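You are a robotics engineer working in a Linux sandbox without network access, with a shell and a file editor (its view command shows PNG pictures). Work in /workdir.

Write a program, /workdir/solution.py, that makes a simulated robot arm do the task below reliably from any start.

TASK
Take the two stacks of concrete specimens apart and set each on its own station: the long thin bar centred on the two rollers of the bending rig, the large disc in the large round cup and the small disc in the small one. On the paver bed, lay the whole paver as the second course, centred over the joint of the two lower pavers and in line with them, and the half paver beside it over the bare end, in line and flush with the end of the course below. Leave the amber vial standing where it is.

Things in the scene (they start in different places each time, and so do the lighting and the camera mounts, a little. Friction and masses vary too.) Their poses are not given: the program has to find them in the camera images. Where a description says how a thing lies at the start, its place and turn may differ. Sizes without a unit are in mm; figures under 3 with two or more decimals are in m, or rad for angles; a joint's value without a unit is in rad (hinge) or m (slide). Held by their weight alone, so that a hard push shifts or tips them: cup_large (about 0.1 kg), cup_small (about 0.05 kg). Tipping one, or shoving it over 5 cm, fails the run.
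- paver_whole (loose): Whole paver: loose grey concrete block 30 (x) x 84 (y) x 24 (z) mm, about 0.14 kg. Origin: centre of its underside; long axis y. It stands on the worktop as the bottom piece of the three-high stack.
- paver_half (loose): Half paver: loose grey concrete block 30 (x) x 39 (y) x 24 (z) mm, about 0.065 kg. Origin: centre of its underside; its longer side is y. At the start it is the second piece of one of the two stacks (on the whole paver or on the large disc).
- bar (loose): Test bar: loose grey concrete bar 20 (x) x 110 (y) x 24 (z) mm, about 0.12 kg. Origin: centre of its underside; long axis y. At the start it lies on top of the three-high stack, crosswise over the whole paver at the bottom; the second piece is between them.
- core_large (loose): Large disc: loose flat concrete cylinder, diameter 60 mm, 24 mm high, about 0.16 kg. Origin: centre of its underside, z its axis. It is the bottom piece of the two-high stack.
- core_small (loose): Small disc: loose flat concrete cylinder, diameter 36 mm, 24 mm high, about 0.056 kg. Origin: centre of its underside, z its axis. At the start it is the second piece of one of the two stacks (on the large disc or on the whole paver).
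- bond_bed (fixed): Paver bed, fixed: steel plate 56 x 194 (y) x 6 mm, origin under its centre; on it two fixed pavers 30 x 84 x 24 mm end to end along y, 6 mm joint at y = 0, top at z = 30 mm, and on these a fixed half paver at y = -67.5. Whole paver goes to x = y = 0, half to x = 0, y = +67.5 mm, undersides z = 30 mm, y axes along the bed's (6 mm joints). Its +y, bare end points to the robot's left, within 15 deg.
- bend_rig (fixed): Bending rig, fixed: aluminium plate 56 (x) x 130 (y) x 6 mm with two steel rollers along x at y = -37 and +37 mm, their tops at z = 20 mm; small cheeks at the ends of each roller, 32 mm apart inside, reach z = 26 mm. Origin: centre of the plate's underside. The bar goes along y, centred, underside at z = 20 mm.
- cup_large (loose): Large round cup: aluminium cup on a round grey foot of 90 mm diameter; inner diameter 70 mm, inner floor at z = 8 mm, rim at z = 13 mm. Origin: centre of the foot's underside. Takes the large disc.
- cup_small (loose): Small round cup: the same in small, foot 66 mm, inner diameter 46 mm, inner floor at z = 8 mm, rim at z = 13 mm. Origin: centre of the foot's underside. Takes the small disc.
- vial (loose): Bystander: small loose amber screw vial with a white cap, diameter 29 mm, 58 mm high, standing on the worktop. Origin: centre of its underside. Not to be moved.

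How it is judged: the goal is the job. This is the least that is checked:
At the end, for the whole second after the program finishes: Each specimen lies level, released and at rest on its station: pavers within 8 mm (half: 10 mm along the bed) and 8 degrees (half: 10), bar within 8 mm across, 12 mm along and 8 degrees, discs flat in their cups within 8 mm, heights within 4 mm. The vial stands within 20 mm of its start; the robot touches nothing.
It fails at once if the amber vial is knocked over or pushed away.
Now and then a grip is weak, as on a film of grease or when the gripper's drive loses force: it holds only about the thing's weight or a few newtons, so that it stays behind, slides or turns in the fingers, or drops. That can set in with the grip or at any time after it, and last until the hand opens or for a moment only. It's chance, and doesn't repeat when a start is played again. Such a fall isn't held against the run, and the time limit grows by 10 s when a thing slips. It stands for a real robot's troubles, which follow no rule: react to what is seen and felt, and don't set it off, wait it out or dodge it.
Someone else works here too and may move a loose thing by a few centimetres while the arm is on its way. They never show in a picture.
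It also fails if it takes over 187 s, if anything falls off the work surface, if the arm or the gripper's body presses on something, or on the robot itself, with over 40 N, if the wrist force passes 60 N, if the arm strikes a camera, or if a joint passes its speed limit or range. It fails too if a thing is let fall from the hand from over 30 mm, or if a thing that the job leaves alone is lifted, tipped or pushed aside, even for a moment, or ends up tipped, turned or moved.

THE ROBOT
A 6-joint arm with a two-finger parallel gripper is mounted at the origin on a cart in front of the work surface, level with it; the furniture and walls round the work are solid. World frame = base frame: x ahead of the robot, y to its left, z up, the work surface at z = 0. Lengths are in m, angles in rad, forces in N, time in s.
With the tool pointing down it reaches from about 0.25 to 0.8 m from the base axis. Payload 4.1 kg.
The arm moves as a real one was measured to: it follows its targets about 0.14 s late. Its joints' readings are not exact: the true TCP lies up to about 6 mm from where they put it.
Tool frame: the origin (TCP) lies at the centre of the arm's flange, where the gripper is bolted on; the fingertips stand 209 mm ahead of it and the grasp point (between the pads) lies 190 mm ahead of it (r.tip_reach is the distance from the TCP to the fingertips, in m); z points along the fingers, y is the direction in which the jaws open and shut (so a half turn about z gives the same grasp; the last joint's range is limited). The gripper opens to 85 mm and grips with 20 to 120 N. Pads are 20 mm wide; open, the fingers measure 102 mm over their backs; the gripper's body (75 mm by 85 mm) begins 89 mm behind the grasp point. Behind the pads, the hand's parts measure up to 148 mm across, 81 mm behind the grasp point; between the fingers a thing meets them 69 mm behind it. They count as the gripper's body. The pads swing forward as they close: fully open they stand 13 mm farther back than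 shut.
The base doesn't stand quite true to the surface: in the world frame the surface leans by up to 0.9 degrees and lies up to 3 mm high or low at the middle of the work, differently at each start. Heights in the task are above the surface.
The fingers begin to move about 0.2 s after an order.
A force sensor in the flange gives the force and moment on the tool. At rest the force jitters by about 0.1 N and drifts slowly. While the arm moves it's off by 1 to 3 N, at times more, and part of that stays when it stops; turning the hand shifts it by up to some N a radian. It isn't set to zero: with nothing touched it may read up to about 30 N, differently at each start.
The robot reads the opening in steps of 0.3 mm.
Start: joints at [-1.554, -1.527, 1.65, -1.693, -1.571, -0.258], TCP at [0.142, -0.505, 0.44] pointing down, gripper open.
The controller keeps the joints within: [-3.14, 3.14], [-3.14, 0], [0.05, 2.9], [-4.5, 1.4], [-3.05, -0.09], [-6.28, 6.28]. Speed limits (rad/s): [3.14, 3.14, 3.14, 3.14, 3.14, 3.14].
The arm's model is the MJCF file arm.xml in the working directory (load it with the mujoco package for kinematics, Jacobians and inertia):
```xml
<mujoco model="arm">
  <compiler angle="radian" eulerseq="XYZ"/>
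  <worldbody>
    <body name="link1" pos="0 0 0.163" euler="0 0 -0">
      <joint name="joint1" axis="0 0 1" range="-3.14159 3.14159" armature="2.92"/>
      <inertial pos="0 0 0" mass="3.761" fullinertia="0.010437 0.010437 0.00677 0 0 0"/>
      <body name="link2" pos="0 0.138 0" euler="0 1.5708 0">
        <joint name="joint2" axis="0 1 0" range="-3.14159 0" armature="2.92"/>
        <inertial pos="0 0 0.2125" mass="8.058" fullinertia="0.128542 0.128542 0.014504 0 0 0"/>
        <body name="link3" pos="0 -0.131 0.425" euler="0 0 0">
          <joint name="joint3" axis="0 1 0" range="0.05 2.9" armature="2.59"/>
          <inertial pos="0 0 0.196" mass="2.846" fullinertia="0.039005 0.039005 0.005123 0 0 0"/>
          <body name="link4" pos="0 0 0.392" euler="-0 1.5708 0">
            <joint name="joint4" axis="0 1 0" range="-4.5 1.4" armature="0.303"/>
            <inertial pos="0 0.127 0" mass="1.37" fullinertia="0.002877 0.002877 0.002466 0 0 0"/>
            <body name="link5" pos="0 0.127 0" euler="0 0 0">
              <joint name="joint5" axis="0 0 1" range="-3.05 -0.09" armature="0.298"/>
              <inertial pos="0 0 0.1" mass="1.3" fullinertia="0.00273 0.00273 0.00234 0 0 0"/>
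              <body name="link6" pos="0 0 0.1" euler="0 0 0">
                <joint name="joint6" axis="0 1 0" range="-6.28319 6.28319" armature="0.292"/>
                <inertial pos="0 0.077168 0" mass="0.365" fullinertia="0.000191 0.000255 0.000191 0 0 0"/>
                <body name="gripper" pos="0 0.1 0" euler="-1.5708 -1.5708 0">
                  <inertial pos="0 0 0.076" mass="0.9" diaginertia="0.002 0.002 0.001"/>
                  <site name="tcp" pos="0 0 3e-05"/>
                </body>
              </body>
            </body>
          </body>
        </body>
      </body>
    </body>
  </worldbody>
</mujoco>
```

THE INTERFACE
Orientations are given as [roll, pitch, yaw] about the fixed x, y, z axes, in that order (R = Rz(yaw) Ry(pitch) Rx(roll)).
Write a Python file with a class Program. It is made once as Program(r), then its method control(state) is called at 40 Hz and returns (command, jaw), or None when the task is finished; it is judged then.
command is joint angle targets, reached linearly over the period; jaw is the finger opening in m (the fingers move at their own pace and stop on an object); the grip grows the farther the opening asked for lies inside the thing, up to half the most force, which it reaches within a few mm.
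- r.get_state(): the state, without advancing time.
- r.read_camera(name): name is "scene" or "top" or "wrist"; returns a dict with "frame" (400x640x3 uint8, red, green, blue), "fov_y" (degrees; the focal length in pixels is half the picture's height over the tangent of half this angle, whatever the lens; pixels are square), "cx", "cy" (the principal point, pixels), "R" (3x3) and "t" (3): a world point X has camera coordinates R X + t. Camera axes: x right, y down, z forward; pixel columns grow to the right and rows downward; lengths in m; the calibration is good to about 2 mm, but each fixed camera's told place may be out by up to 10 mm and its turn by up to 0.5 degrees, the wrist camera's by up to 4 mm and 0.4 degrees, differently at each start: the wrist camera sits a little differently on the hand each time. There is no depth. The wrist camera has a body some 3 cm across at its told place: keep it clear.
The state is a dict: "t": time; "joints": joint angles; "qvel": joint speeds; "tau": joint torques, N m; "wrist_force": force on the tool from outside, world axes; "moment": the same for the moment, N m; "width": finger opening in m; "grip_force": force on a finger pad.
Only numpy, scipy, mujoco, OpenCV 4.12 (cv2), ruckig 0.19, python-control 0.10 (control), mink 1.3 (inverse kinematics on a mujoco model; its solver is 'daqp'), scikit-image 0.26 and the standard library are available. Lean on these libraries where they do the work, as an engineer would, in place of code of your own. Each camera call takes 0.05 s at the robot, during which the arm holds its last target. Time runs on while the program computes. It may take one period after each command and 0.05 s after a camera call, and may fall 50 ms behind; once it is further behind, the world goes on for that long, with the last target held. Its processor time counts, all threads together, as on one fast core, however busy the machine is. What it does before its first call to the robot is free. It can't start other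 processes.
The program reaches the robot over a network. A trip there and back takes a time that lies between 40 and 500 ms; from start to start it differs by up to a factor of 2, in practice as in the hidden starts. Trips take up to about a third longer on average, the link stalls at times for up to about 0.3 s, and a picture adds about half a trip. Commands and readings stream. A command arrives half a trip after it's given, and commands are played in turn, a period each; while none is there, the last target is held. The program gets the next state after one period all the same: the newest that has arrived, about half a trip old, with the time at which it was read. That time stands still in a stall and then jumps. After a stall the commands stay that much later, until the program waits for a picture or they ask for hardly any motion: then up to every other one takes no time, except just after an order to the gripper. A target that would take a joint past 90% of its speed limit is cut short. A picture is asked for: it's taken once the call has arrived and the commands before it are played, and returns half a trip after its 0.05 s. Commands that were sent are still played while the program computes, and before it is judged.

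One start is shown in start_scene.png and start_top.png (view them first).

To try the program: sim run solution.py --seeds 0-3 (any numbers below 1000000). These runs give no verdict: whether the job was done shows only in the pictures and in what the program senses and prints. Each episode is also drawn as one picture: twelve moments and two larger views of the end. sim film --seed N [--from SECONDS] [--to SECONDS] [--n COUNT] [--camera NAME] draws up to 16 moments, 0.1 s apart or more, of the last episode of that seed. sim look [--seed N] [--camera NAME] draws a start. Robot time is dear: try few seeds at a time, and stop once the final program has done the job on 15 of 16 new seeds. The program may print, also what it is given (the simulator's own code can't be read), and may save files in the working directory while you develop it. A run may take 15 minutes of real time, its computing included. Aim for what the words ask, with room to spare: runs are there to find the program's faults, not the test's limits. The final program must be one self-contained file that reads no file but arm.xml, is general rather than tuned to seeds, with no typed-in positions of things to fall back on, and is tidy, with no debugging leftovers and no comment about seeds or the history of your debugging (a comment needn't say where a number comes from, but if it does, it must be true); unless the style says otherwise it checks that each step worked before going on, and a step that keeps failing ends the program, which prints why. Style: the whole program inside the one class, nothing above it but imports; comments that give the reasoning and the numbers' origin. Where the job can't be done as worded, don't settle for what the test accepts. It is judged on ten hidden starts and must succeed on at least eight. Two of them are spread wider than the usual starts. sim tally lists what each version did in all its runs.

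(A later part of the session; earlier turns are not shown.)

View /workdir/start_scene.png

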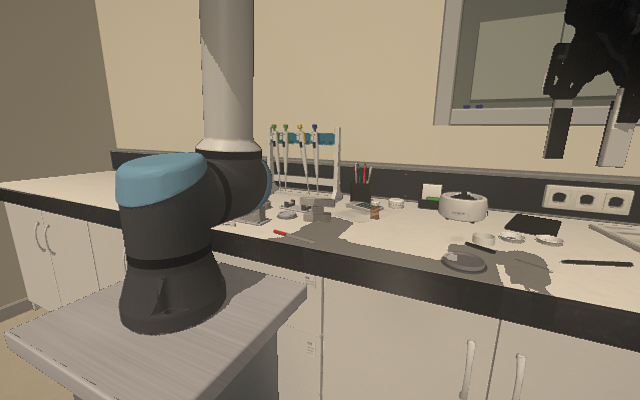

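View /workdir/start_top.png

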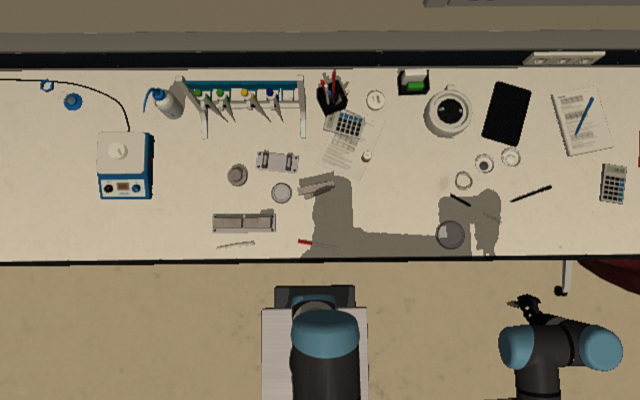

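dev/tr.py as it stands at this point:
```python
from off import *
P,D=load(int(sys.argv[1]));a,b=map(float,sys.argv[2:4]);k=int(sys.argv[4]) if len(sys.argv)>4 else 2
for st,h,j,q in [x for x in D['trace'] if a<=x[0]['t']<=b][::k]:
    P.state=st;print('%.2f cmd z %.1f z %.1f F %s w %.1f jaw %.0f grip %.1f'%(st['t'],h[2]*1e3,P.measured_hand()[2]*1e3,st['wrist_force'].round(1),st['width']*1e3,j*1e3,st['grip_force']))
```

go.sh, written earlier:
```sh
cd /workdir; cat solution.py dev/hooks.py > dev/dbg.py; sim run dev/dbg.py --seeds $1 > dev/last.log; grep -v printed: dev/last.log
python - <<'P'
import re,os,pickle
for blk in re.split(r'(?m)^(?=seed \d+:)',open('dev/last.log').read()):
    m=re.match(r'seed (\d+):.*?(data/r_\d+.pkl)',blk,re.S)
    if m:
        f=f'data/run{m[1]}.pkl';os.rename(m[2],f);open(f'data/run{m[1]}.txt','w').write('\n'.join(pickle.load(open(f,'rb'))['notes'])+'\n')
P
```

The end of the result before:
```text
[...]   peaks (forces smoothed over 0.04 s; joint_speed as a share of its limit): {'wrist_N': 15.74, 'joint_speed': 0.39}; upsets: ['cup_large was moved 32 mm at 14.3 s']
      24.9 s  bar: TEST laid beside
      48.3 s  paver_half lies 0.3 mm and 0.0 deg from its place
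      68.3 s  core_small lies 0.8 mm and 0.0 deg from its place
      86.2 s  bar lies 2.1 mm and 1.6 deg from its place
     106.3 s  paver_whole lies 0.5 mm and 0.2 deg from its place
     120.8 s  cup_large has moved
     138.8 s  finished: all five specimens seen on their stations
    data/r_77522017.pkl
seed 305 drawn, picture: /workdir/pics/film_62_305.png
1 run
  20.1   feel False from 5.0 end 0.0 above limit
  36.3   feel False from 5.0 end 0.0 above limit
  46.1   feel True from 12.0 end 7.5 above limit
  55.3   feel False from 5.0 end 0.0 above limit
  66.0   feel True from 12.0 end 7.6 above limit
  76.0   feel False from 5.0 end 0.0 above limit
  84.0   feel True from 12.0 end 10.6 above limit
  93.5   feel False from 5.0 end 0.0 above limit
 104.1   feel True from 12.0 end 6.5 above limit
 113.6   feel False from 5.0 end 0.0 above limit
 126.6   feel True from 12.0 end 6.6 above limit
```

```bash
cd /workdir; for n in bar paver_whole; do cat > dev/side_$n.py <<E

Base2=Program
class Program(Base2):
    """Test only: rolls a long piece on to its side."""
    V='$n';hit=0
    def plan_grasp(s,name,pose):
        s.TIP_GAP=.013 if name==s.V and not s.hit else .008
        return super().plan_grasp(name,pose)
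    def pick_on_edge(s,name):
        if not s.held:yield from super().pick_on_edge(name)
    def place(s,name):
        if name==s.V and not s.hit:
            s.hit=1
            lean=np.radians(60);aim,side=s.tipping_place(name,lean)
            yield from s.carry(np.r_[aim[:2],aim[2]+.02,0,0,aim[5]]);yield from s.touch_down(aim)
            start,up=s.hand,np.r_[0,-side*np.cos(lean),np.sin(lean),0,0,0]
            for gap in np.linspace(0,.012,24):
                s.jaw=s.held_width+gap;s.command(start+up*gap/2);yield
            yield from s.move(s.hand+[0,side*.025,.002,0,0,0],.04)
            raise s.Retry('TEST on side')
        yield from super().place(name)
E
done; bash dev/go.sh 10 dev/side_bar.py;  bash dev/go.sh 15 dev/side_paver_whole.py
```

```text
seed 10: ran (104.74 s, 5.24 s of it while the program computed)
  peaks (forces smoothed over 0.04 s; joint_speed as a share of its limit): {'wrist_N': 10.04, 'joint_speed': 0.56}
      31.7 s  bar: TEST on side
      44.3 s  bar: it slipped out of the fingers
      63.9 s  bar: it stood on edge and has been tipped over
      83.9 s  bar: it stood on edge and has been tipped over
     102.5 s  bar: it stood on edge and has been tipped over
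     103.2 s  giving up: five attempts at bar went wrong
    data/r_67283406.pkl
seed 10 drawn, picture: /workdir/pics/film_63_10.png
1 run
seed 15: ran (162.14 s, 7.93 s of it while the program computed)
  peaks (forces smoothed over 0.04 s; joint_speed as a share of its limit): {'wrist_N': 21.23, 'joint_speed': 0.55}
      27.4 s  bar lies 0.3 mm and 0.2 deg from its place
      45.4 s  paver_half lies 0.5 mm and 0.0 deg from its place
      64.5 s  core_small lies 0.3 mm and 0.0 deg from its place
      83.9 s  paver_whole: TEST on side
     103.6 s  paver_whole: it stood on edge and has been tipped over
     130.3 s  paver_whole lies 0.0 mm and 0.0 deg from its place
     158.5 s  finished: all five specimens seen on their stations
    data/r_70081278.pkl
seed 15 drawn, picture: /workdir/pics/film_64_15.png
1 run
```

```bash
cd /workdir; cat data/run10.txt | tail -22; python dev/tr.py 10 42 44.5 4; python dev/tr.py 10 59 64 6; sim film --seed 10 --from 60 --to 65 --n 16 --camera wrist
```

```text
survey 3.4s floor [ 0.0049 -0.0019  0.004 ] mount [-3.2 -3.2  0.8] bond_bed [604. 131.   5.] 0.79 cup_large [ 442. -270.    4.] 0.85 cup_small [ 488. -150.    4.] 0.85 bend_rig [429. 224.   6.] 0.74 core_large [455.  81.   6.] 0.87 bar [533. -54.  50.] 0.76 paver_whole [531. -56.   4.] 0.73 core_small [454.  80.  30.] 0.81 paver_half [531. -56.  28.] 0.00 vial [666. 263.   6.] 0.61
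  14.9   track bar [5] sc 0.69 d [ 3.6 -3.5 -3.6] yaw 9.0
  16.4   track bar [5, 6] sc 0.86 d [-2.3  0.2  5.9] yaw 9.3
  19.4   feel False from 5.0 end 0.0 above limit
  30.3   feel True from 12.0 end 5.5 above limit
  31.7 s  bar: TEST on side
  42.7   feel False from 9.6 end 0.0 above limit
  44.3 s  bar: it slipped out of the fingers
  55.1   feel False from 9.6 end 0.0 above limit
  62.6   feel True from 12.0 end 6.4 above limit
  63.9 s  bar: it stood on edge and has been tipped over
  74.9   feel False from 9.6 end 0.0 above limit
  82.5   feel True from 12.0 end 6.5 above limit
  83.9 s  bar: it stood on edge and has been tipped over
  93.1   feel False from 5.0 end 0.0 above limit
 101.1   feel True from 12.0 end 6.5 above limit
 102.5 s  bar: it stood on edge and has been tipped over
 103.2 s  giving up: five attempts at bar went wrong
42.00 cmd z 14.1 z 15.1 F [4.5 9.1 4.8] w 39.9 jaw 40 grip 0.0
42.11 cmd z 13.8 z 14.8 F [4.6 8.7 4.5] w 39.9 jaw 40 grip 0.0
42.21 cmd z 13.5 z 14.5 F [4.6 8.9 4.6] w 39.9 jaw 40 grip 0.0
42.32 cmd z 13.2 z 14.2 F [5.  8.5 4.9] w 39.9 jaw 40 grip 0.0
42.42 cmd z 13.0 z 14.0 F [4.8 8.6 4.8] w 39.9 jaw 40 grip 0.0
42.52 cmd z 12.7 z 13.7 F [4.9 8.9 4.9] w 39.9 jaw 40 grip 0.0
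42.61 cmd z 12.5 z 13.5 F [5.  9.  4.8] w 39.9 jaw 40 grip 0.0
42.72 cmd z 12.4 z 13.2 F [4.4 9.  5. ] w 39.9 jaw 40 grip 0.0
42.82 cmd z 12.4 z 12.9 F [4.7 8.6 4.9] w 39.9 jaw 36 grip 0.0
42.90 cmd z 12.4 z 12.7 F [4.6 8.7 5.1] w 39.9 jaw 32 grip 0.0
43.01 cmd z 12.4 z 12.5 F [4.5 8.6 5.2] w 39.9 jaw 28 grip 0.0
43.11 cmd z 12.4 z 12.4 F [4.4 8.9 5.2] w 39.9 jaw 24 grip 0.0
43.22 cmd z 12.4 z 12.4 F [4.6 8.9 5. ] w 37.5 jaw 22 grip 0.0
43.31 cmd z 12.4 z 12.4 F [4.7 8.8 5.3] w 34.4 jaw 22 grip 0.0
43.42 cmd z 12.4 z 12.4 F [4.5 8.6 5.2] w 30.3 jaw 22 grip 0.0
43.51 cmd z 12.4 z 12.4 F [4.5 8.8 5.3] w 26.3 jaw 22 grip 0.0
43.61 cmd z 12.4 z 12.5 F [3.5 9.5 6.8] w 22.5 jaw 22 grip 17.7
43.72 cmd z 12.4 z 12.6 F [4.  9.  7.3] w 22.2 jaw 22 grip 26.2
43.82 cmd z 14.9 z 12.6 F [4.2 9.2 7.1] w 22.2 jaw 22 grip 26.2
43.92 cmd z 23.4 z 12.5 F [4.8 8.6 5.2] w 23.9 jaw 22 grip 3.2
44.02 cmd z 32.2 z 12.5 F [4.6 8.8 5.2] w 23.5 jaw 22 grip 5.6
44.12 cmd z 35.3 z 13.1 F [4.6 8.9 3.7] w 23.5 jaw 22 grip 5.7
44.22 cmd z 35.4 z 17.3 F [4.8 8.4 4. ] w 23.5 jaw 22 grip 5.7
44.32 cmd z 35.4 z 25.1 F [ 4.5 10.   3.7] w 21.8 jaw 22 grip 0.0
44.41 cmd z 38.0 z 31.5 F [4.9 8.9 4.4] w 21.5 jaw 22 grip 0.0
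59.00 cmd z 41.8 z 41.3 F [4.9 7.7 2.8] w 22.2 jaw 22 grip 25.8
59.15 cmd z 41.8 z 41.4 F [4.7 6.9 2. ] w 22.2 jaw 22 grip 25.8
59.30 cmd z 41.8 z 41.4 F [4.1 7.6 2.5] w 22.2 jaw 22 grip 25.8
59.44 cmd z 41.8 z 41.4 F [4.4 7.5 2.3] w 22.2 jaw 22 grip 25.8
59.58 cmd z 41.7 z 41.5 F [4.8 7.1 3.7] w 22.2 jaw 23 grip 25.8
59.75 cmd z 33.9 z 41.3 F [4.6 5.9 1.8] w 22.2 jaw 23 grip 25.8
59.90 cmd z 25.3 z 41.2 F [4.6 6.4 2.1] w 22.2 jaw 23 grip 25.8
60.05 cmd z 25.0 z 38.2 F [4.8 6.6 4.5] w 23.5 jaw 23 grip 8.2
60.20 cmd z 25.0 z 29.3 F [5.3 6.9 2.1] w 23.5 jaw 23 grip 7.6
60.34 cmd z 24.4 z 25.4 F [5.  6.9 2.5] w 23.5 jaw 23 grip 7.6
60.48 cmd z 23.9 z 24.9 F [4.7 7.3 2.5] w 23.5 jaw 23 grip 7.6
60.64 cmd z 23.7 z 24.7 F [5.  7.3 2.8] w 23.5 jaw 23 grip 7.6
60.79 cmd z 22.9 z 23.9 F [4.6 7.2 2.6] w 23.5 jaw 23 grip 7.6
60.95 cmd z 22.6 z 23.6 F [4.9 7.4 2.6] w 23.5 jaw 23 grip 7.6
61.10 cmd z 22.0 z 23.0 F [5.2 6.9 2.7] w 23.5 jaw 23 grip 7.6
61.25 cmd z 21.5 z 22.5 F [4.9 7.  2.4] w 23.5 jaw 23 grip 7.6
61.39 cmd z 21.1 z 22.1 F [5.4 6.9 2.7] w 23.5 jaw 23 grip 7.6
61.55 cmd z 20.6 z 21.6 F [4.9 6.7 2.8] w 23.5 jaw 23 grip 7.6
61.70 cmd z 20.2 z 21.2 F [4.6 6.4 2.3] w 23.5 jaw 23 grip 7.6
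61.85 cmd z 19.7 z 20.7 F [4.9 6.5 2.3] w 23.5 jaw 23 grip 7.6
62.00 cmd z 19.2 z 20.2 F [4.8 6.2 2.8] w 23.5 jaw 23 grip 7.6
62.14 cmd z 18.7 z 19.7 F [4.6 6.7 2.4] w 23.5 jaw 23 grip 7.7
62.30 cmd z 18.5 z 19.5 F [3.6 8.6 5.6] w 23.5 jaw 23 grip 10.1
62.44 cmd z 18.9 z 19.4 F [ 2.  10.5  8.6] w 23.5 jaw 23 grip 12.3
62.58 cmd z 19.7 z 19.3 F [ 1.  12.2 10.6] w 23.5 jaw 25 grip 13.8
62.75 cmd z 21.0 z 19.3 F [ 1.4 11.8 10.1] w 23.5 jaw 28 grip 13.3
62.90 cmd z 22.4 z 19.6 F [3.7 8.9 5.4] w 23.5 jaw 31 grip 9.8
63.03 cmd z 23.7 z 20.0 F [4.7 6.6 3.1] w 24.2 jaw 34 grip 0.4
63.20 cmd z 24.7 z 21.6 F [4.7 6.9 3.3] w 27.6 jaw 36 grip 0.1
63.35 cmd z 25.1 z 23.0 F [4.9 7.  3.5] w 30.7 jaw 36 grip 0.0
63.50 cmd z 25.5 z 24.2 F [5.5 7.5 3.1] w 33.8 jaw 36 grip 0.0
63.65 cmd z 26.0 z 24.8 F [5.1 7.2 3.5] w 36.1 jaw 36 grip 0.0
63.80 cmd z 26.5 z 25.2 F [4.1 6.7 3.9] w 36.1 jaw 36 grip 0.0
63.94 cmd z 26.7 z 25.7 F [4.3 6.6 3.7] w 36.1 jaw 36 grip 0.0
picture: /workdir/pics/part_5_10.png
```

View /workdir/pics/part_5_10.png

```bash
cd /workdir; cat solution.py | sed -n 1,420p
```

```bash
cd /workdir; cat solution.py | sed -n 421,760p
```

```bash
cd /workdir; cat solution.py | sed -n 761,1100p; cat dev/side_bar.py; cat dev/go.sh
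```

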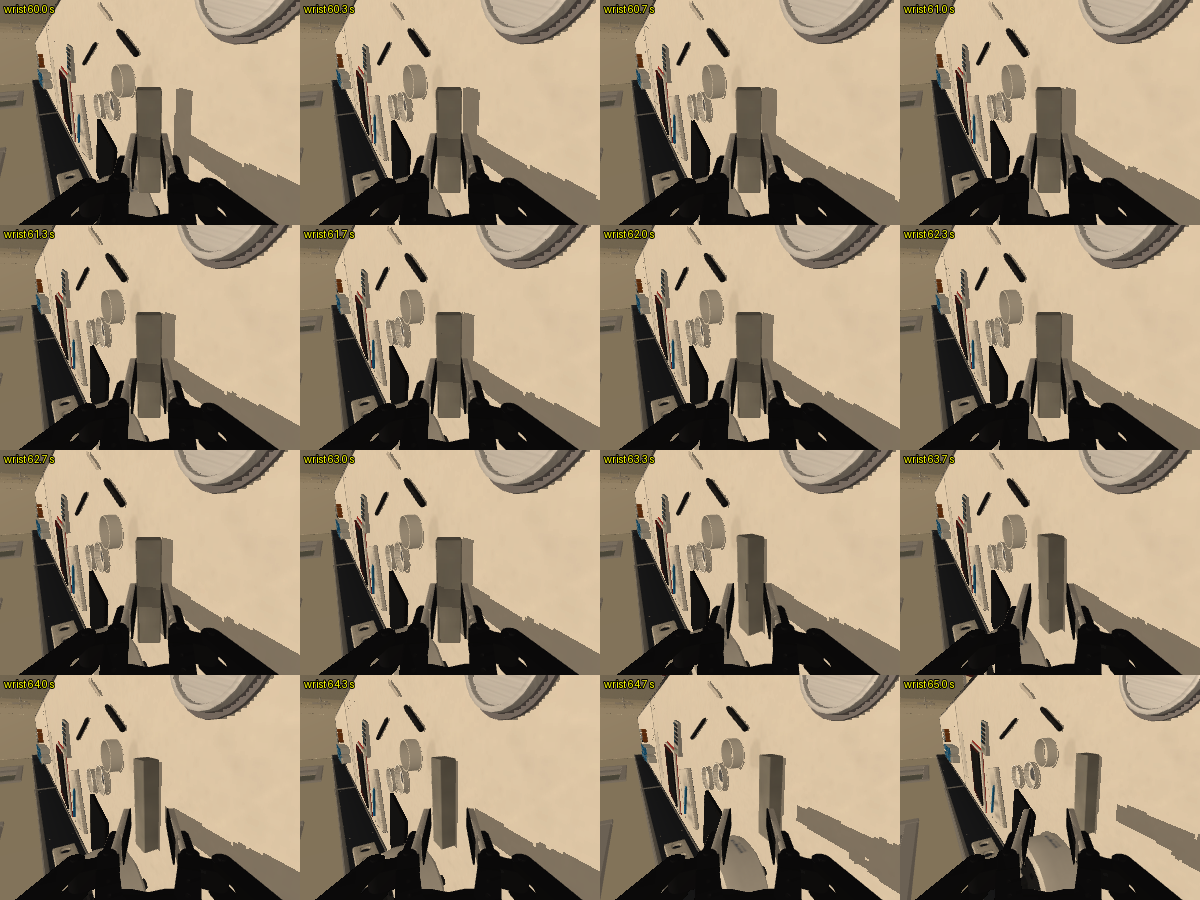

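```text
from itertools import product
from types import SimpleNamespace

import cv2
import mink
import mujoco
import numpy as np
import ruckig
from scipy import fft, ndimage
from scipy.spatial import KDTree
from scipy.spatial.transform import Rotation


class Program:
    """Takes the two stacks apart and sets each specimen on its station.

    Everything is measured with the wrist camera, by fitting edge models of the known shapes. The
    arm's position error is then much the same for the camera as for the fingers and drops out, and
    the camera's place on the hand is measured from the fingers in its own picture. Each specimen is
    looked at again just before it is gripped, its station just before it is set down, and the two
    together afterwards; what is not right is done again.

    The job is written as generators: each yield is one control period. The hand's pose is the vector
    (x, y, z of the shut fingertips, tilt about x, tilt about y, yaw), with the axes of a held specimen:
    x across the jaws, y along them, z up. The camera is on the -y side.
    """

    class Failed(Exception):
        """A step that kept failing; it ends the program."""

    class Retry(Exception):
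        """A step that failed in a way that another attempt may put right."""

    PERIOD = 1 / 40
    TIME_LIMIT = 187.0
    HEIGHT = 0.024  # of every specimen
    # Width (across the jaws) and length of each specimen.
    SIZE = {"bar": (0.020, 0.110), "paver_whole": (0.030, 0.084), "paver_half": (0.030, 0.039),
            "core_large": (0.060, 0.060), "core_small": (0.036, 0.036)}
    # Each specimen's station, and where its origin belongs in the station's frame.
    GOAL = {"bar": ("bend_rig", (0, 0, 0.020)),
            "paver_whole": ("bond_bed", (0, 0, 0.030)), "paver_half": ("bond_bed", (0, 0.0675, 0.030)),
            "core_large": ("cup_large", (0, 0, 0.008)), "core_small": ("cup_small", (0, 0, 0.008))}
    DISCS = ("core_large", "core_small")
    LONG = ("bar", "paver_whole")
    ROUND = DISCS + ("cup_large", "cup_small", "vial")
    AREA = (0.29, -0.54), (0.74, 0.54)  # the part of the worktop that the survey covers
    # Tall equipment lines the back of the bench. Up to this x the hand (74 mm each side) clears it
    # whichever way it is turned, so the hand goes farther only to reach a thing, and straight in.
    BACK = 0.61
    TOOL = np.array([[0, -1, 0], [-1, 0, 0], [0, 0, -1.0]])  # the tool's axes in the hand's frame
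    OPEN = 0.085
    TIP_GAP = 0.008  # fingertips over a held specimen's underside: 3 mm clear of a cup's rim
    SAFE = 0.090  # fingertip height that clears the tallest thing, the 72 mm stack
    TIGHT = 0.004  # with less room than this round the fingers, they may well touch
    # Fit scores. In recorded pictures 99 % of true poses scored over 0.55, and nine in ten empty
    # stations under 0.4.
    SEEN = 0.4  # enough for a thing near where it should be
    SURE = 0.5  # needed for one that could be anywhere

    def __init__(self, r):
        self.r = r
        self.build_models()
        self.arm = mink.Configuration(mujoco.MjModel.from_xml_path("arm.xml"))
        self.tcp_task = mink.FrameTask("tcp", "site", position_cost=1.0, orientation_cost=1.0)
        self.limits = [mink.ConfigurationLimit(self.arm.model)]
        self.state = r.get_state()
        self.joints = np.array(self.state["joints"])
        self.hand = self.measured_hand()
        self.jaw = self.OPEN
        self.things = {}  # name -> believed pose, of all that is not in the hand
        self.floor = np.zeros(3)  # the worktop: z = floor @ (1, x - 0.5, y)
        self.stack_places = None  # where the two stacks stood at the start
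        self.done = set()
        self.on_side = {}  # long specimen -> whether the jaws have found it lying on its side
        self.held = self.held_width = None  # (name, pose in the hand), and its width across the jaws
        self.seconds_known = False  # whether a grip has confirmed which second piece is which
        self.mount_p = self.mount_R = self.mount_error = None
        self.job = self.run()

    def control(self, state):
        self.state = state
        try:
            next(self.job)
        except StopIteration:
            return None
        return self.joints, self.jaw

    def report(self, text):
        print(f"{self.state['t']:6.1f} s  {text}")

    # ------------------------------------------------------------------ the job

    def run(self):
        try:
            yield from self.first_survey()
            yield from self.deliver_all()
            for name in (yield from self.inspect_all()):
                self.done.remove(name)
                yield from self.deliver_all(lost=name)
            self.report("finished: all five specimens seen on their stations")
        except self.Failed as reason:
            self.report(f"giving up: {reason}")

    def deliver_all(self, lost=None):
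        """Bring each specimen to its station, trying again after a slip, a bump or a bad landing."""
        failures = dict.fromkeys(self.SIZE, 0)
        while len(self.done) < len(self.SIZE):
            name = lost or self.next_specimen()
            try:
                if lost:
                    yield from self.find_lost(name)
                    if self.on_edge(self.things[name]):
                        yield from self.lay_flat(name)
                        raise self.Retry("it stood on edge and has been tipped over")
                    lost = None
                    if not self.on_station(name):
                        continue
                else:
                    name = yield from self.locate(name)
                    yield from self.pick(name, self.plan_grasp(name, self.things[name]))
                    yield from self.place(name)
                    yield from self.check(name)
            except self.Retry as reason:
                self.report(f"{name}: {reason}")
                yield from self.rise()
                lost = name
                failures[name] += 1
                if failures[name] == 5:
                    raise self.Failed(f"five attempts at {name} went wrong")
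                continue
            self.done.add(name)
            shift, turn = self.offset(name)
            millimetres, degrees = np.hypot(*shift[:2]) * 1000, np.degrees(abs(turn))
            self.report(f"{name} lies {millimetres:.1f} mm and {degrees:.1f} deg from its place")

    def next_specimen(self):
        """One with nothing on it; of those, one with room for the fingers; of those, the highest."""
        waiting = [name for name in self.SIZE if name not in self.done]

        def covered(name):
            pose, half = self.things[name], np.array(self.SIZE[name]) / 2 + 0.005
            return any(self.level(n) > self.level(name)
                       and np.all(np.abs((self.things[n].p - pose.p) @ pose.R)[:2] < half) for n in waiting)

        return max(waiting, key=lambda name: (
            not covered(name), self.plan_grasp(name, self.things[name]).room > self.TIGHT, self.level(name)))

    def level(self, name):
        """A thing's height over the worktop, in half specimens."""
        p = self.things[name].p
        return round((p[2] - self.floor_at(p)) / 0.012)

    def locate(self, name):
        """Measure a specimen from one side and then from right above it, where the hand stays.

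        The side view shows upright faces, which is all that tells grey from the grey beneath it.
        Returns the name: the two second pieces swap if the survey had them the wrong way round.
        """
        for _ in range(3):
            pose = self.things[name]
            over = self.hover(name, pose)
            aside = over.copy()
            aside[:3] += self.turn(over[5]) @ [0, 0.045, 0.010] + [-0.08 if pose.p[0] > 0.46 else 0.08, 0, 0]
            self.jaw = self.OPEN
            yield from self.travel(aside)
            side = yield from self.look()
            self.track(name, [side])
            self.jaw = self.plan_grasp(name, self.things[name]).opening
            yield from self.travel(self.hover(name, self.things[name]))
            top = yield from self.look()
            name = self.tell_seconds_apart(name, [side, top])
            both = self.track(name, [side, top])
            # If it was moved between the two pictures, the last one alone shows it better elsewhere.
            here = self.fit(name, both, [top], self.others(name), np.zeros(6), (2,))
            alone = self.find_near(name, [top], both)
            moved = np.linalg.norm((alone.p - both.p)[:2]) > 0.006 and alone.score > max(here.score + 0.15, self.SEEN)
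            if moved:
                self.report(f"{name} has moved")
                self.track(name, [top])
            elif both.score > self.SEEN:
                return name
            else:
                break
        raise self.Retry("not seen where it was")

    def tell_seconds_apart(self, name, views):
        pair = {"paver_half": "core_small", "core_small": "paver_half"}
        if self.seconds_known or name not in pair:
            return name
        pose, other = self.things[name], pair[name]
        elsewhere = self.things.pop(other)
        score = self.find_near(name, views, pose).score
        del self.things[name]
        if self.find_near(other, views, pose).score > max(score + 0.1, self.SEEN):
            name, other = other, name
        self.things[name], self.things[other] = pose, elsewhere
        return name

    def pick(self, name, grasp):
        self.jaw, width, hand = grasp.opening, grasp.width, grasp.hand.copy()
        yield from self.move(np.r_[hand[:2], self.hand[2], hand[3:]], 0.15)
        # Fingers that were aimed wrongly would land on the top, so they feel their way past it. They
        # feel all the way down beside a close neighbour, or where a fall may have left it by clutter.
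        top, rest = grasp.top - self.swing(grasp.opening), self.state["wrist_force"][2]
        yield from self.move(self.at_height(top + 0.002), 0.15)
        careful = grasp.room < self.TIGHT or (self.strayed(name) and self.time_to_spare() > 10)
        if (yield from self.feel_down(hand[2] if careful else top - 0.003, rest, 6.0)):
            # Grip above what was met, allowing for the pads' swing, if that leaves 7 mm to hold.
            hand[2] = self.hand[2] + self.swing(grasp.opening) - self.swing(width) + 0.001
            if hand[2] - grasp.hand[2] > 0.009:
                raise self.Retry("the fingers met something on the way down")
        yield from self.move(hand, 0.1)
        # The pads swing down as they close and press the specimen on its support. To keep that gentle
        # they close at 40 mm/s, and to only 2.5 mm inside it, which grips with about 37 N.
        for self.jaw in np.arange(grasp.opening, width - 0.0025, -0.04 * self.PERIOD):
            yield
        yield from self.set_jaw(width - 0.0025)
        found, force = self.gripped_width(), self.state["grip_force"]
        self.on_side.pop(name, None)
        if abs(found - width) > 0.002 or force < 10:
            if name in self.LONG and force > 10:
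                self.on_side[name] = abs(found - self.HEIGHT) < 0.002
            yield from self.set_jaw(grasp.opening)
            raise self.Retry(f"the jaws closed to {found * 1000:.0f} mm with {force:.0f} N")
        self.seconds_known |= name in ("paver_half", "core_small")
        grip = self.pose(grasp.grip.p - self.rotation(hand).T @ (hand - grasp.hand)[:3], R=grasp.grip.R)
        self.held, self.held_width = (name, grip), width
        del self.things[name]
        # Lift by more than the 16 mm that the pads overlap it, and see from the readings that it came
        # along: one that stayed behind would be dragged off its stack by the next move.
        yield from self.move(self.at_height(hand[2] + 0.023), 0.15)
        for _ in range(80):
            if self.measured_hand()[2] > self.hand[2] - 0.001:
                break
            yield
            self.watch_grip()
        if self.state["grip_force"] < 10:
            yield from self.set_down(hand)
            raise self.Retry("the grip went weak, so it has been put back")

    def strayed(self, name):
        """Whether a specimen lies low down, away from where the stacks stood."""
        p = self.things[name].p
        return p[2] - self.floor_at(p) < 0.04 and np.linalg.norm(self.stack_places - p[:2], axis=1).min() > 0.04

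    def place(self, name):
        station = self.GOAL[name][0]
        # The long stations show round the specimen; a cup is seen whole only from beside it.
        standoff = np.array([0, 0.045 if name in self.DISCS else 0, 0.016])
        for _ in range(4):
            aim = self.hand_for(self.goal_pose(name))
            x = aim[0]
            aim[:3] += self.turn(aim[5]) @ standoff
            # At the back of the bench there is no room beyond the cup: look from higher up instead.
            aim[:3] += max(aim[0] - max(x, self.BACK), 0) * np.array([-1, 0, 0.6])
            yield from self.carry(aim)
            view = yield from self.look()
            self.measure_grip(view)
            before = self.things[station]
            after = self.track(station, [view])
            if after.score < self.SEEN:
                standoff += [0, 0.025, 0.020]
            elif np.linalg.norm(after.p - before.p) < 0.012:
                break
            else:
                self.report(f"{station} has moved")
        else:
            raise self.Failed(f"{station} cannot be found")
        yield from self.set_down(self.hand_for(self.goal_pose(name)))

    def touch_down(self, aim):
        """Lower the held specimen until it touches, which is expected at this hand pose."""
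        yield from self.move(np.r_[aim[:2], self.hand[2], aim[3:]], 0.15)
        # Under a light grip (about 10 N), a specimen that lands early slides and cannot jam the arm.
        self.jaw, rest = self.held_width - 0.0006, self.state["wrist_force"][2]
        yield from self.move(self.at_height(aim[2] + 0.004), 0.08)
        # If nothing is felt by 8 mm past the expected height, the specimen has slid up in the fingers
        # and stands on the station, or the station is elsewhere; the next look tells which.
        yield from self.feel_down(aim[2] - 0.008, rest, 4.0)
        name, grip = self.held
        self.things[name], self.held = self.in_world(self.hand, grip), None

    def set_down(self, aim):
        yield from self.touch_down(aim)
        yield from self.set_jaw(min(self.held_width + 0.022, self.OPEN))

    def lay_flat(self, name):
        """Tip over a specimen that has landed on edge: lean it on a clear spot and let go.

        On edge it is 24 mm thick and topples beyond atan(24 / its height): 39 deg at most, but 50 deg
        for the bar. A short one is leant between the jaws. A long one can only be held across that
        thickness, so the jaws must lean with it, one finger underneath.
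        """
        yield from self.pick_on_edge(name)
        lean = np.radians(60 if name == "bar" else 49)
        aim, side = self.tipping_place(name, lean)
        yield from self.carry(np.r_[aim[:2], aim[2] + 0.020, 0, 0, aim[5]])
        if name not in self.LONG:
            yield from self.set_down(aim)
            return
        yield from self.touch_down(aim)
        # Open by 12 mm while the lower finger stays put, then draw that finger out from underneath.
        start, up = self.hand, np.r_[0, -side * np.cos(lean), np.sin(lean), 0, 0, 0]
        for gap in np.linspace(0, 0.012, 24):
            self.jaw = self.held_width + gap
            self.command(start + up * gap / 2)
            yield
        yield from self.move(self.hand + [0, side * 0.025, 0.002, 0, 0, 0], 0.04)

    def pick_on_edge(self, name):
        pose = self.things[name]
        axis, middle = pose.R[:, 1 if name in self.LONG else 2], pose.p + pose.R[:, 2] * self.HEIGHT / 2
        yaw = self.half_turn(np.arctan2(-axis[0], axis[1]), -0.7 * np.pi)
        R = self.turn(yaw)
        width, length, height = np.ptp(self.edges[name][0] @ pose.R.T @ R, axis=0)
        # A long one is held by its top 9 mm, so that the lower finger will clear the worktop. The pads
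        # must reach just past a disc's widest point, and that suits the half paver too.
        tips = height / 2 - 0.009 if name in self.LONG else -0.003
        plans, opening = [], min(width + 0.016, self.OPEN)
        for along in sorted(np.linspace(-1, 1, 7) * (length / 2 - 0.010), key=abs):
            p = middle + R @ [0, along, tips - self.swing(width)]
            room, highest = self.finger_room(name, p, R, width, opening)
            plans.append(SimpleNamespace(hand=np.r_[p, 0, 0, yaw], width=width, opening=opening, room=room,
                                         top=max(middle[2] + height / 2, highest),
                                         grip=self.pose(R.T @ (pose.p - p), R=R.T @ pose.R)))
        grasp = max(plans, key=lambda plan: min(plan.room, 0.006))
        yield from self.travel(np.r_[grasp.hand[:2], self.floor_at(middle) + self.SAFE, grasp.hand[3:]])
        yield from self.pick(name, grasp)

    def tipping_place(self, name, lean):
        """The clearest hand pose for leaning the held specimen along the bench, and the sign of that way."""
        things, options = KDTree(self.obstacles(self.things)[:, :2]), []
        # With a short specimen the hand leans away from its camera; with a long one either way will do.
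        for side, yaw in ((1, -np.pi / 2), (-1, -np.pi / 2)) if name in self.LONG else ((1, 0),):
            turned = np.r_[0, 0, 0, -side * lean, 0, yaw]
            pose = self.in_world(turned, self.held[1])
            specimen = (self.edges[name][0][::8] @ pose.R.T + pose.p)[:, :2]
            specimen = np.vstack([specimen, specimen + [0, side * 0.02]])
            hand = np.outer(np.linspace(0.04, 0.18, 5), [0, side])  # low down for 0.18 m, and 75 mm thick
            for spot in product(np.arange(0.44, 0.59, 0.02), side * np.arange(-0.34, 0.17, 0.02)):
                room = min(things.query(specimen + spot)[0].min(), things.query(hand + spot)[0].min() - 0.038)
                aim = np.r_[spot, self.floor_at(spot) + self.hang(turned) + 0.002, turned[3:]]
                options.append((min(room, 0.04) - 0.02 * np.linalg.norm(spot - self.hand[:2]), room, aim, side))
        _, room, aim, side = max(options, key=lambda option: option[0])
        if room < 0:
            raise self.Failed(f"there is no room to tip {name} over")
        return aim, side

    def check(self, name):
        yield from self.rise()
        view = yield from self.look()
        self.track(self.GOAL[name][0], [view])
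        if self.track(name, [view], expected=True).score < self.SEEN:
            raise self.Retry("not seen on its station")
        if not self.on_station(name):
            raise self.Retry("not set down truly")

    def offset(self, name):
        """A specimen's shift from its place (in the station's axes) and its turn from it."""
        station, place = self.GOAL[name]
        pose, base = self.things[name], self.things[station]
        turn = 0.0 if name in self.DISCS else self.half_turn(self.yaw_of(pose) - self.yaw_of(base))
        return base.R.T @ (pose.p - base.p) - place, turn

    def time_to_spare(self):
        """Seconds left over once the waiting specimens are delivered, at the usual 20 s each."""
        return self.TIME_LIMIT - self.state["t"] - 20 * (len(self.SIZE) - len(self.done))

    def on_station(self, name, limit=0.003):
        """Within half a 6 mm joint of its place; within 6 mm if there is no time to do it again."""
        if self.time_to_spare() < 5:
            limit = 0.006
        shift, turn = self.offset(name)
        return bool(np.hypot(*shift[:2]) < limit and abs(shift[2]) < 0.009 and abs(turn) < np.radians(4)
                    and self.lean(self.things[name]) < np.radians(4))

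    def inspect_all(self):
        """A last look at everything, time allowing. Returns the specimens that seem to have moved since."""
        if self.time_to_spare() < 20:
            return []
        views, doubtful = (yield from self.survey()), []
        for name, (station, _) in self.GOAL.items():
            self.track(station, views)
            if self.track(name, views, expected=True).score < self.SEEN or not self.on_station(name, 0.006):
                doubtful.append(name)
        return doubtful

    def find_lost(self, name):
        """Find a specimen that may have fallen: round where it was last known, then anywhere."""
        last, station = self.things.pop(name).p, self.GOAL[name][0]
        self.jaw = self.OPEN
        for last_try in (False, True):
            views, x = [], min(last[0] + 0.04, self.BACK)
            for dx, dy in ((-0.09, 0.07), (0, -0.01)):
                yield from self.travel([x + dx, last[1] + dy, self.floor_at(last) + 0.14, 0, 0, 0])
                views.append((yield from self.look()))
            # What it fell on may have been shifted, and would mislead the search if believed wrongly.
            for other, pose in list(self.things.items()):
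                if np.linalg.norm((pose.p - last)[:2]) < (0.15 if other == station else 0.09):
                    found = self.find_near(other, views, pose, expected=True)
                    if found.score > self.SURE:
                        self.things[other] = found
            pose = self.find_fallen(name, views, last[:2] - 0.11, last[:2] + 0.11)
            if pose.score > self.SURE:
                self.things[name] = pose
                return
            if not last_try:
                last = self.find_fallen(name, (yield from self.survey()), *self.AREA, highest=0.008).p
        raise self.Failed(f"{name} cannot be found lying in a way that the hand can deal with")

    def distance(self, a, b):
        return np.linalg.norm((self.things[a].p - self.things[b].p)[:2])

    # ------------------------------------------------------------------ finding things

    def survey(self, calibrate=False, mirrored=False):
        """Five overlapping pictures from 0.5 m up, the camera's wide side along the worktop.

        They zigzag, because the fingers hide the front of the bench from a view that takes in its back.
```

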